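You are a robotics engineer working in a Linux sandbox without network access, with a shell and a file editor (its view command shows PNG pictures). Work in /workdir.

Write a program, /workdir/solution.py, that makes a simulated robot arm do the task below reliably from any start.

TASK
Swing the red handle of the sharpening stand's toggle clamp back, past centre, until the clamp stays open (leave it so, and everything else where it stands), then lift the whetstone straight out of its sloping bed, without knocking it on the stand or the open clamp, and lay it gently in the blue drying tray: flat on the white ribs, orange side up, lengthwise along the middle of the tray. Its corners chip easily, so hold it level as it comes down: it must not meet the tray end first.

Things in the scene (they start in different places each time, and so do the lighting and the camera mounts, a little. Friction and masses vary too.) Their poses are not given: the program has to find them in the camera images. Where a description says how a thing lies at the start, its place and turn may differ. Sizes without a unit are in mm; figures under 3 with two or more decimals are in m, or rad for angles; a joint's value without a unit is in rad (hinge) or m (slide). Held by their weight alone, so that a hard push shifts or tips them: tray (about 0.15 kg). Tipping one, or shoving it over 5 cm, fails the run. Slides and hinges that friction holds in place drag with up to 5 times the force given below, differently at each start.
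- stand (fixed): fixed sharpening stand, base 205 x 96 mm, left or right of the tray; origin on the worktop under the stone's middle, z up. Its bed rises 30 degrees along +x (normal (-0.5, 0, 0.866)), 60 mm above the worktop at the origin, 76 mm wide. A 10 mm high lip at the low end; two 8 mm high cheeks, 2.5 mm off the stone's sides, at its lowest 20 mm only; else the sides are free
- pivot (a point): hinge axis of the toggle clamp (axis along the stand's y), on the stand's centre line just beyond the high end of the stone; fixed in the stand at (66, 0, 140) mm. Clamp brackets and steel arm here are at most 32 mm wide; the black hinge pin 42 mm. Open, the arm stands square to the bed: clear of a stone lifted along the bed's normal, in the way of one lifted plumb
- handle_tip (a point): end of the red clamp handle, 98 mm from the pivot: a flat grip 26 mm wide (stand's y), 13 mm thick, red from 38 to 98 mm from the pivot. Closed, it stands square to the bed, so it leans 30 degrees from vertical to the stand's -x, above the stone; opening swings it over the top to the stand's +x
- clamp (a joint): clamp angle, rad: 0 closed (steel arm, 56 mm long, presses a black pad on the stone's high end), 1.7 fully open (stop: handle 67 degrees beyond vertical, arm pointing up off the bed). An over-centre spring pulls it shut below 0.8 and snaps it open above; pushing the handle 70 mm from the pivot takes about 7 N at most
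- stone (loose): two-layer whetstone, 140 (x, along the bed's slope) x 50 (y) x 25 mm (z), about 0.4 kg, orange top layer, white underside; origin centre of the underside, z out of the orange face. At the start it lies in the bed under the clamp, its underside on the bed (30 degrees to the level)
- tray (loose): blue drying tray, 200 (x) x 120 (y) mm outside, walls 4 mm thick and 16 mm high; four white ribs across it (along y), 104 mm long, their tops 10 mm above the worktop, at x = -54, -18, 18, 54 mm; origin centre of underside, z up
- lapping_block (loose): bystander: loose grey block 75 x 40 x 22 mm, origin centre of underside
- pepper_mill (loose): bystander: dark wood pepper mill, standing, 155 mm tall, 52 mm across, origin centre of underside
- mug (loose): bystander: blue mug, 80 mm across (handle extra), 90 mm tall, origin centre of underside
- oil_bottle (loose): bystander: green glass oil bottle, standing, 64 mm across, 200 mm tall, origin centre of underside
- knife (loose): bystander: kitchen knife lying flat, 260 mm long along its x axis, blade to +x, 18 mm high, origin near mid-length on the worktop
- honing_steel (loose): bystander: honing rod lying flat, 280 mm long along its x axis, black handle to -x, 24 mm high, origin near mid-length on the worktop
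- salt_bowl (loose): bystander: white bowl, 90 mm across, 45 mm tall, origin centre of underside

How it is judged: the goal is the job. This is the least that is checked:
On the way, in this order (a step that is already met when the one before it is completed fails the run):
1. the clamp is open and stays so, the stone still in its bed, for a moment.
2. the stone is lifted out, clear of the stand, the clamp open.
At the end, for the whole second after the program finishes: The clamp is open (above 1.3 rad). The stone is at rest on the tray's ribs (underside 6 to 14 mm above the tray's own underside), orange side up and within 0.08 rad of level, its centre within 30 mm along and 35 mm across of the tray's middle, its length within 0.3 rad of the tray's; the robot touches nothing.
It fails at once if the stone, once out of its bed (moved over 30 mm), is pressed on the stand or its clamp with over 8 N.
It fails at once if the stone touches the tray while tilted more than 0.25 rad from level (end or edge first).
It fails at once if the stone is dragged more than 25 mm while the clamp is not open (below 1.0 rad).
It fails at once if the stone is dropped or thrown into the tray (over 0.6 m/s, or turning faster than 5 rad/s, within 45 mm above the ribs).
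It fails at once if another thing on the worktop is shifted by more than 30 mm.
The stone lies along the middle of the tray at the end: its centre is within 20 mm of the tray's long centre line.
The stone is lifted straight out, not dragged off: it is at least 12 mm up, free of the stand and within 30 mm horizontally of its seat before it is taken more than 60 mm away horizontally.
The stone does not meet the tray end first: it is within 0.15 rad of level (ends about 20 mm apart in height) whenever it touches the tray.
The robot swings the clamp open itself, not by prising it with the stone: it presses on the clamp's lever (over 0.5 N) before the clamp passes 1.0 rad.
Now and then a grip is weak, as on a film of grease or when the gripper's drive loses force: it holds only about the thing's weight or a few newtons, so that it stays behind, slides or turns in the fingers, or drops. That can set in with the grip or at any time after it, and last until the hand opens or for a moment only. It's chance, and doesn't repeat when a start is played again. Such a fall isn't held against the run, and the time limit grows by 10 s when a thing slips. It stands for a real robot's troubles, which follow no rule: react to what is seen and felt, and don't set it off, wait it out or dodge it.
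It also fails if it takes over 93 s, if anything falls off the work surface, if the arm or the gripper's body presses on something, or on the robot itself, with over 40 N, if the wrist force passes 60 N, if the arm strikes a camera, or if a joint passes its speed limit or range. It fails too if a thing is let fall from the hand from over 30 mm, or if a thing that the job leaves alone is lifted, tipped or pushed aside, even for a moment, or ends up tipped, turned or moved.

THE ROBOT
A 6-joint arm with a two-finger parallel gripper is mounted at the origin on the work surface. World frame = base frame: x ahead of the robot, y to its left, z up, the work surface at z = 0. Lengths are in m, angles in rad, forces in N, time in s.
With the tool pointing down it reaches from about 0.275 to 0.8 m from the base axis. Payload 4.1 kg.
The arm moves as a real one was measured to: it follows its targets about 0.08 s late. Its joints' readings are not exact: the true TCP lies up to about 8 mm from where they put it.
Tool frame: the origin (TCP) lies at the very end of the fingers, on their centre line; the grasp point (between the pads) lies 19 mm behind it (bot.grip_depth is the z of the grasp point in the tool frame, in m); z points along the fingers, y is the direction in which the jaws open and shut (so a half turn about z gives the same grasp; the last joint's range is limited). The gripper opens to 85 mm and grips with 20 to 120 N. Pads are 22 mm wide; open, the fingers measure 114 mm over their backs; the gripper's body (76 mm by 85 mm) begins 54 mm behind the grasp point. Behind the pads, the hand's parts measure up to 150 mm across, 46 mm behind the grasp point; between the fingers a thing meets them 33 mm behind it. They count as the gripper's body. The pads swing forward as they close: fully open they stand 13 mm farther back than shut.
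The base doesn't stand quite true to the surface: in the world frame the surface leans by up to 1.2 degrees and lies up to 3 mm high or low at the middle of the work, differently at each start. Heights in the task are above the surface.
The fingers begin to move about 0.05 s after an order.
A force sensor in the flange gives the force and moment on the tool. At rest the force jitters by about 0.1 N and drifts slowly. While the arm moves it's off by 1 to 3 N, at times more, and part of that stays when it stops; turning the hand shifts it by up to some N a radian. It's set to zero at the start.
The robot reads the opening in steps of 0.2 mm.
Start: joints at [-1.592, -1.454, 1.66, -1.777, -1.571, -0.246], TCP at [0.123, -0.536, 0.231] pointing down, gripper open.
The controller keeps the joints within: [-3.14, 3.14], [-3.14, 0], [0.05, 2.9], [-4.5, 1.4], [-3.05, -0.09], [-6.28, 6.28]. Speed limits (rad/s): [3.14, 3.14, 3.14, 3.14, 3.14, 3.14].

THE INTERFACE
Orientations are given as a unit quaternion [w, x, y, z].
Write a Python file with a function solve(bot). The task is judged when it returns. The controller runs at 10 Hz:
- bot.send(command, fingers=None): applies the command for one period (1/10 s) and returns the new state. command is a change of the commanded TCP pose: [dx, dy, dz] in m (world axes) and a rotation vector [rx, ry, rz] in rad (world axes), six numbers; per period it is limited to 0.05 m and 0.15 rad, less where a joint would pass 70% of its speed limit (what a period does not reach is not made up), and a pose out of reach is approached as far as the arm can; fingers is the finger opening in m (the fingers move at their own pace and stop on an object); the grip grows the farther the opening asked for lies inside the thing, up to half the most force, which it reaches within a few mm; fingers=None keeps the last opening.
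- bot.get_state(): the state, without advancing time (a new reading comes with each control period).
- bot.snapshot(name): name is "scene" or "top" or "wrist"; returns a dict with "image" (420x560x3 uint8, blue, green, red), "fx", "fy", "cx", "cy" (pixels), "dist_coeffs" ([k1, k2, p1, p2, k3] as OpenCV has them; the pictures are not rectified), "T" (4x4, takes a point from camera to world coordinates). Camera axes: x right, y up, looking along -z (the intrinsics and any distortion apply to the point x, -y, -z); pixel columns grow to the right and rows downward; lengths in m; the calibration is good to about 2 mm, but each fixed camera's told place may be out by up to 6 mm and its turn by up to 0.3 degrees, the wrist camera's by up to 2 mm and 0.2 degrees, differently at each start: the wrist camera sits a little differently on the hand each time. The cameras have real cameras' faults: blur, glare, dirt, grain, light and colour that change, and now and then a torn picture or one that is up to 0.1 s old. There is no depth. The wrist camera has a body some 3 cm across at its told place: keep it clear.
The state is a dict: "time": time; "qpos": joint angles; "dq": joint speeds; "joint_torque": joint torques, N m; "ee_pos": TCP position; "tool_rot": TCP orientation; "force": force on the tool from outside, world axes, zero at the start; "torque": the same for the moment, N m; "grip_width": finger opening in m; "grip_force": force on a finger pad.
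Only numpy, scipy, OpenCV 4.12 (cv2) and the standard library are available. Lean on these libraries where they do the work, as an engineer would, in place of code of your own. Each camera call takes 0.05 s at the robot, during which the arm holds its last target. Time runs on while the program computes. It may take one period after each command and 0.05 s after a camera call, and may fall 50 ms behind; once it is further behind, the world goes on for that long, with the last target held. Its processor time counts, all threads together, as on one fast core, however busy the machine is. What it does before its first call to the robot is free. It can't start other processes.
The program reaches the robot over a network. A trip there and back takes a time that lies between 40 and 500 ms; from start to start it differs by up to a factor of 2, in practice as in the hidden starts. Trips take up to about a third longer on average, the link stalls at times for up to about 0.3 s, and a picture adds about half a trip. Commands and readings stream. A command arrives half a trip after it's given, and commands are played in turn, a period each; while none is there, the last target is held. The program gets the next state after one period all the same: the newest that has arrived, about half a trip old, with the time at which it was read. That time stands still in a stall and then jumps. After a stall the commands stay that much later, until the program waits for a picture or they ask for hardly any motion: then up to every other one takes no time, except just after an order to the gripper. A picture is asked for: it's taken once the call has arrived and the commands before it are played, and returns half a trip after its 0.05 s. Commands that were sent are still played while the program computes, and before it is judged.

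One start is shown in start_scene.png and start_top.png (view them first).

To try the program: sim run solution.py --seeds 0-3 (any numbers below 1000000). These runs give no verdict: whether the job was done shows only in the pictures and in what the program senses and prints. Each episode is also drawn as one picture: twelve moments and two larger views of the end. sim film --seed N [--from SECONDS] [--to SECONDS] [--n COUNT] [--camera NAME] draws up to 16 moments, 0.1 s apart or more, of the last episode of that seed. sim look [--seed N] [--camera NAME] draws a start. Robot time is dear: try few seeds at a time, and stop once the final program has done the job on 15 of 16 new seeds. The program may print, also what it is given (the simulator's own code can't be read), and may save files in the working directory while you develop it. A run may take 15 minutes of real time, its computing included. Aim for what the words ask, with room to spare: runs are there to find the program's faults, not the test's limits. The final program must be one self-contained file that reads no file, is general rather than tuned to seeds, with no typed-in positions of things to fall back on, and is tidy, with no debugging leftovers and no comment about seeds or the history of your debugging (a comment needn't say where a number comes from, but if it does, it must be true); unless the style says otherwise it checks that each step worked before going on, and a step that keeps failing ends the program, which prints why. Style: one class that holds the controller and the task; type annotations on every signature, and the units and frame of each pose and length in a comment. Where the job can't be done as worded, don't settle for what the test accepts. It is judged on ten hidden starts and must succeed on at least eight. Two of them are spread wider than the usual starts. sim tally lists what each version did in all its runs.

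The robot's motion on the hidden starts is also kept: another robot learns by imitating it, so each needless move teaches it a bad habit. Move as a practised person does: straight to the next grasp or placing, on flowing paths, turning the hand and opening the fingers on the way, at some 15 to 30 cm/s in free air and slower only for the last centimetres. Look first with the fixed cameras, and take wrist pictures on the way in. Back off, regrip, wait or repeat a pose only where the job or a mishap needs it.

View /workdir/start_scene.png

View /workdir/start_top.png

```bash
cd /workdir; ls -la; sim --help; sim run --help; sim look --help; nproc; python3 -c "import cv2,scipy,numpy,sys;print(cv2.__version__,scipy.__version__,numpy.__version__,sys.version)"
```

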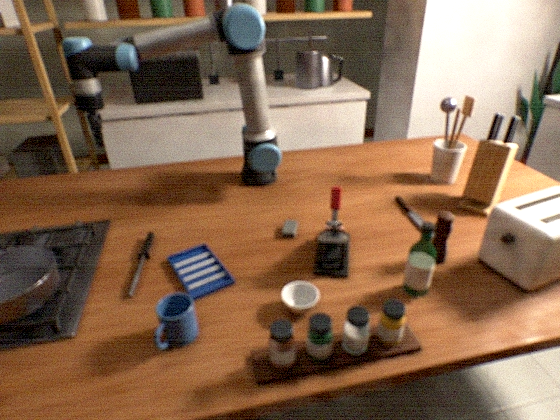

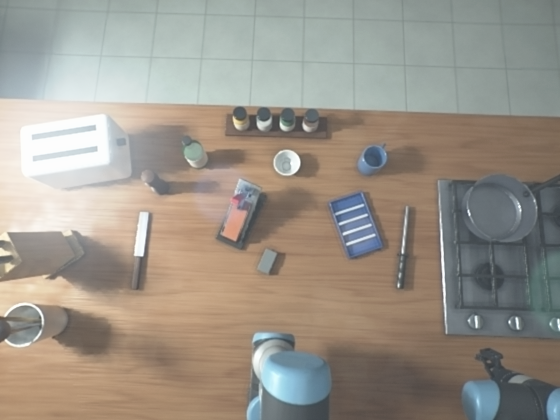

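```text
total 740
drwxr-xr-x  3 agent agent   4096 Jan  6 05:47 .
drwxr-xr-x 23 root  root    4096 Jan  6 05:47 ..
drwxr-xr-x  2 agent agent   4096 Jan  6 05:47 pics
-rw-r--r--  1 agent agent 502643 Jan  1  1970 start_scene.png
-rw-r--r--  1 agent agent 240168 Jan  1  1970 start_top.png
usage: sim [-h] {run,look,film,tally} ...

positional arguments:
  {run,look,film,tally}

options:
  -h, --help            show this help message and exit
usage: sim run [-h] [--seeds SEEDS] [--film] program

positional arguments:
  program

options:
  -h, --help     show this help message and exit
  --seeds SEEDS
  --film
usage: sim look [-h] [--seed SEED] [--camera CAMERA]

options:
  -h, --help       show this help message and exit
  --seed SEED
  --camera CAMERA
4
4.12.0 1.16.1 2.3.5 3.13.15 (main, Aug  5 2026, 12:25:43) [GCC 15.3.0]
```

```bash
cd /workdir; sim film --help; sim tally; for s in 0 1 2 3 4 5 6 7; do sim look --seed $s --camera top; done; sim look --seed 0 --camera wrist; sim look --seed 0; ls pics
```

```text
usage: sim film [-h] [--seed SEED] [--from START] [--to STOP] [--n N]
                [--camera CAMERA]

options:
  -h, --help       show this help message and exit
  --seed SEED
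  --from START
  --to STOP
  --n N
  --camera CAMERA
no runs yet
picture: /workdir/pics/look_1.png
picture: /workdir/pics/look_2.png
picture: /workdir/pics/look_3.png
picture: /workdir/pics/look_4.png
picture: /workdir/pics/look_5.png
picture: /workdir/pics/look_6.png
picture: /workdir/pics/look_7.png
picture: /workdir/pics/look_8.png
picture: /workdir/pics/look_9.png
picture: /workdir/pics/look_10.png
look_1.png
look_10.png
look_2.png
look_3.png
look_4.png
look_5.png
look_6.png
look_7.png
look_8.png
look_9.png
```

```bash
cd /workdir; python3 -c "
import cv2,numpy as np
ims=[cv2.imread(f'pics/look_{i}.png') for i in range(1,11)]
print([i.shape for i in ims])
cv2.imwrite('m.png',np.vstack([np.hstack(ims[i:i+3]) for i in (0,3,6)]))
"
```

View /workdir/m.png

```text
[(420, 560, 3), (420, 560, 3), (420, 560, 3), (420, 560, 3), (420, 560, 3), (420, 560, 3), (420, 560, 3), (420, 560, 3), (420, 560, 3), (420, 560, 3)]
```

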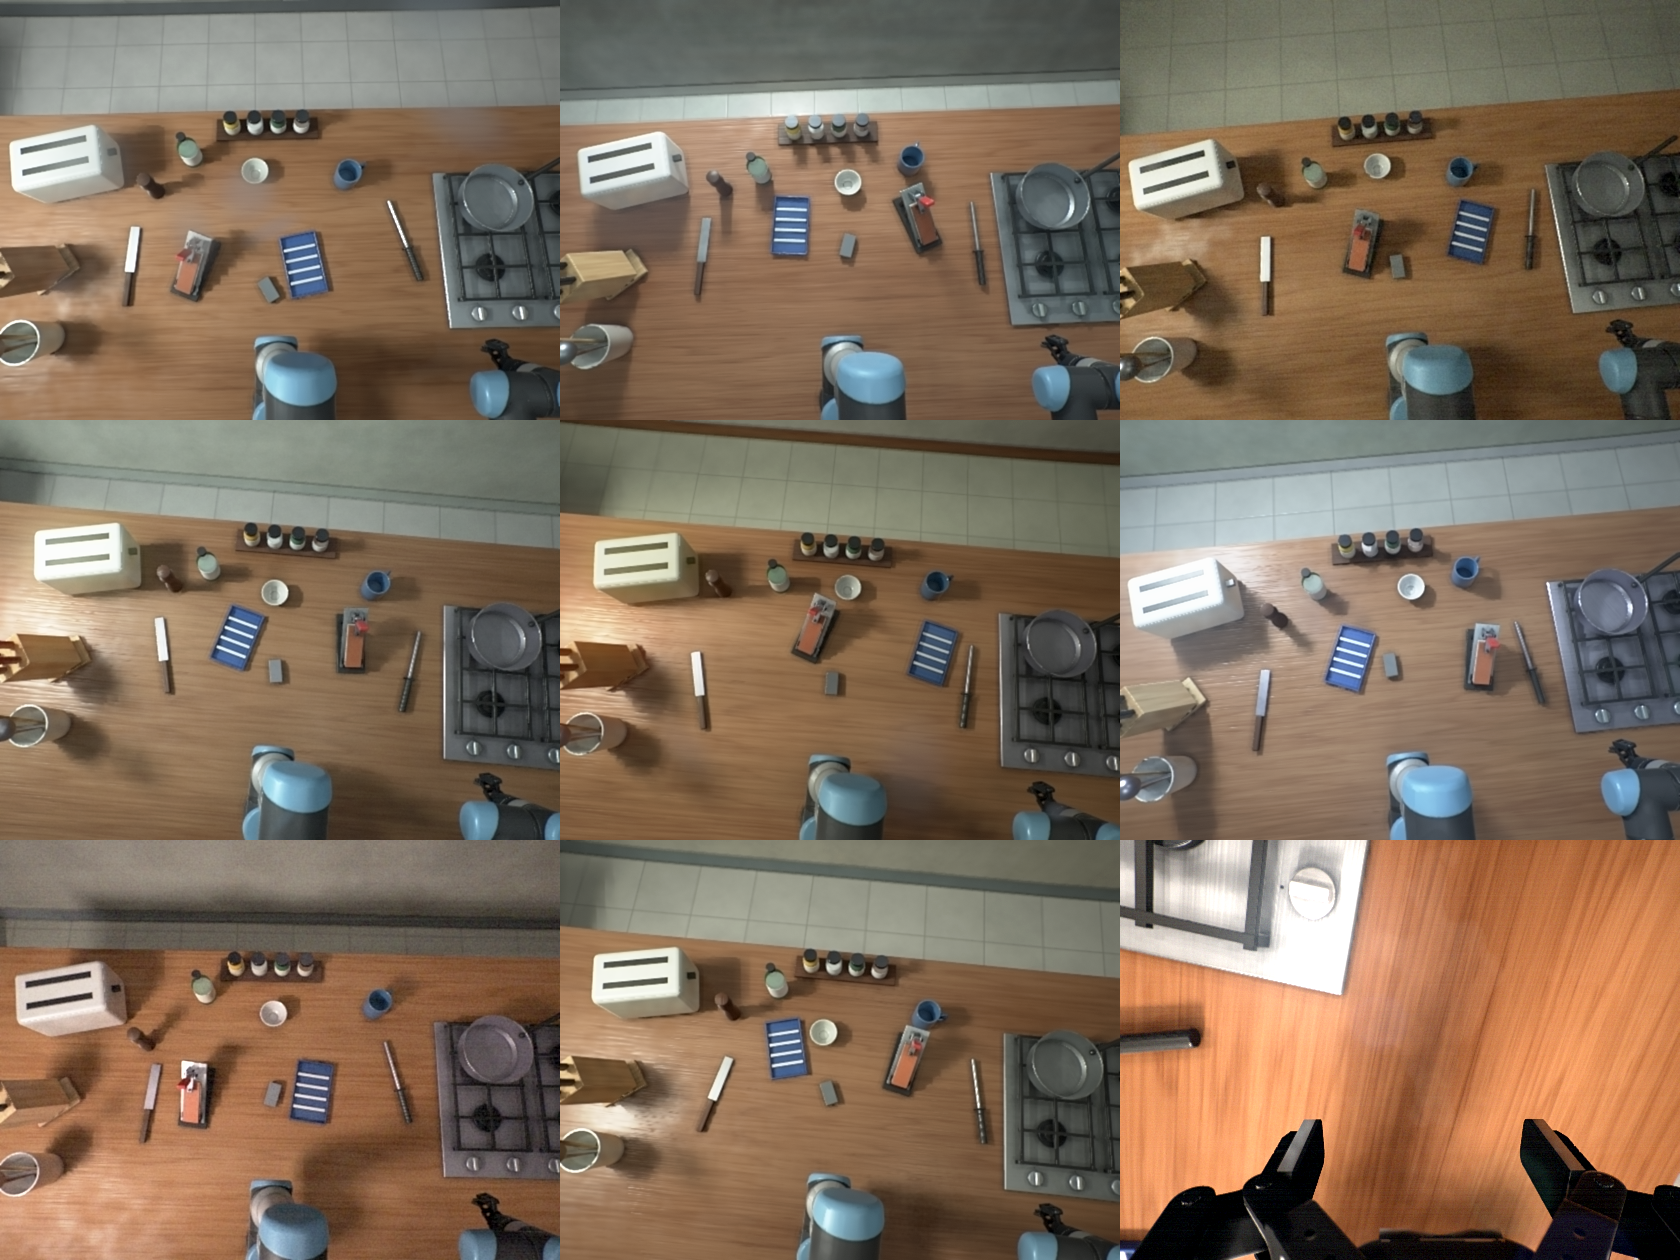

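```bash
cd /workdir; mkdir -p data; cat > probe.py <<'E'
import numpy as np, pickle, time
def solve(bot):
    np.set_printoptions(precision=4,suppress=True)
    s=bot.get_state(); print(s, bot.grip_depth, [a for a in dir(bot) if a[0]!='_'])
    out={'state':s}
    for n in('top','scene','wrist'):
        d=bot.snapshot(n); out[n]=d
        print(n,{k:v for k,v in d.items() if k!='image'}, bot.get_state()['time'])
    pickle.dump(out,open('data/p_%d.pkl'%(time.time()*1000),'wb'))
E
sim run probe.py --seeds 0-1; ls data pics
```

```text
seed 0: ran (2.7 s)
  peaks (forces smoothed over 0.04 s; joint_speed as a share of its limit): {'wrist_N': 0.02, 'joint_speed': 0.0}
  printed:
    {'time': 0.0, 'qpos': array([-1.5921, -1.4535,  1.66  , -1.7773, -1.5708, -0.2461]), 'dq': array([ 0.0017, -0.0011, -0.0035, -0.0015, -0.0032, -0.0002]), 'joint_torque': array([ -0.1033, -27.2645, -22.7828,  -2.6178,  -0.0036,   0.0245]), 'ee_pos': array([ 0.1226, -0.5361,  0.2313]), 'tool_rot': array([-0.    ,  0.782 , -0.6233, -0.    ]), 'force': array([0., 0., 0.]), 'torque': array([-0.    , -0.0006,  0.0004]), 'grip_force': 0.0, 'grip_width': 0.085306} -0.0187 ['Unreachable', 'get_state', 'grip_depth', 'send', 'snapshot']
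    top {'fx': 384.58, 'fy': 384.58, 'cx': 279.5, 'cy': 209.5, 'dist_coeffs': array([-0.05,  0.06,  0.  ,  0.  ,  0.  ]), 'T': array([[-0.0237,  0.9733, -0.2283,  0.3073],
           [-0.9996, -0.0261, -0.0076, -0.0283],
           [-0.0134,  0.2281,  0.9736,  1.2724],
           [ 0.    ,  0.    ,  0.    ,  1.    ]])} 0.325
    scene {'fx': 378.0991666666667, 'fy': 377.6208333333334, 'cx': 283.57166666666666, 'cy': 209.75083333333333, 'dist_coeffs': array([-0.0562,  0.0644,  0.0006,  0.0008, -0.0208]), 'T': array([[ 0.2076, -0.5277,  0.8236,  1.3973],
           [ 0.9781,  0.098 , -0.1838, -0.1912],
           [ 0.0163,  0.8437,  0.5365,  0.6922],
           [ 0.    ,  0.    ,  0.    ,  1.    ]])} 0.7917
    wrist {'fx': 343.5075, 'fy': 342.60625, 'cx': 277.67125000000004, 'cy': 212.4225, 'dist_coeffs': array([-0.0511,  0.0548, -0.    ,  0.0004, -0.0177]), 'T': array([[-0.9748,  0.2119,  0.069 ,  0.1491],
           [-0.2229, -0.9277, -0.2996, -0.6115],
           [ 0.0005, -0.3075,  0.9516,  0.3742],
           [ 0.    ,  0.    ,  0.    ,  1.    ]])} 1.2667
seed 1: ran (3.08 s)
  peaks (forces smoothed over 0.04 s; joint_speed as a share of its limit): {'wrist_N': 0.05, 'joint_speed': 0.0}
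  printed:
    {'time': 0.0, 'qpos': array([-1.5921, -1.4535,  1.66  , -1.7773, -1.5708, -0.2461]), 'dq': array([-0.0005,  0.0009, -0.0034,  0.0004,  0.0038,  0.0032]), 'joint_torque': array([  0.5594, -27.8325, -22.68  ,  -2.5885,   0.09  ,   0.0571]), 'ee_pos': array([ 0.1226, -0.5361,  0.2313]), 'tool_rot': array([ 0.    ,  0.782 , -0.6233, -0.    ]), 'force': array([0., 0., 0.]), 'torque': array([0.007 , 0.0046, 0.0026]), 'grip_force': 0.0, 'grip_width': 0.085306} -0.0187 ['Unreachable', 'get_state', 'grip_depth', 'send', 'snapshot']
    top {'fx': 384.58, 'fy': 384.58, 'cx': 279.5, 'cy': 209.5, 'dist_coeffs': array([-0.05,  0.06,  0.  ,  0.  ,  0.  ]), 'T': array([[-0.0382,  0.9748, -0.2199,  0.3107],
           [-0.9992, -0.0391,  0.0004, -0.0022],
           [-0.0082,  0.2198,  0.9755,  1.295 ],
           [ 0.    ,  0.    ,  0.    ,  1.    ]])} 0.3833
    scene {'fx': 378.0991666666667, 'fy': 377.6208333333334, 'cx': 283.57166666666666, 'cy': 209.75083333333333, 'dist_coeffs': array([-0.0562,  0.0644,  0.0006,  0.0008, -0.0208]), 'T': array([[ 0.2385, -0.4854,  0.8411,  1.4106],
           [ 0.9711,  0.1161, -0.2084, -0.2042],
           [ 0.0035,  0.8666,  0.4991,  0.6396],
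           [ 0.    ,  0.    ,  0.    ,  1.    ]])} 1.0
    wrist {'fx': 343.5075, 'fy': 342.60625, 'cx': 277.67125000000004, 'cy': 212.4225, 'dist_coeffs': array([-0.0511,  0.0548, -0.    ,  0.0004, -0.0177]), 'T': array([[-0.9748,  0.2119,  0.069 ,  0.1491],
           [-0.2229, -0.9277, -0.2996, -0.6115],
           [ 0.0005, -0.3075,  0.9516,  0.3742],
           [ 0.    ,  0.    ,  0.    ,  1.    ]])} 1.5667
2 run
data:
p_1799214537964.pkl
p_1799214538921.pkl

pics:
look_1.png
look_10.png
look_2.png
look_3.png
look_4.png
look_5.png
look_6.png
look_7.png
look_8.png
look_9.png
```

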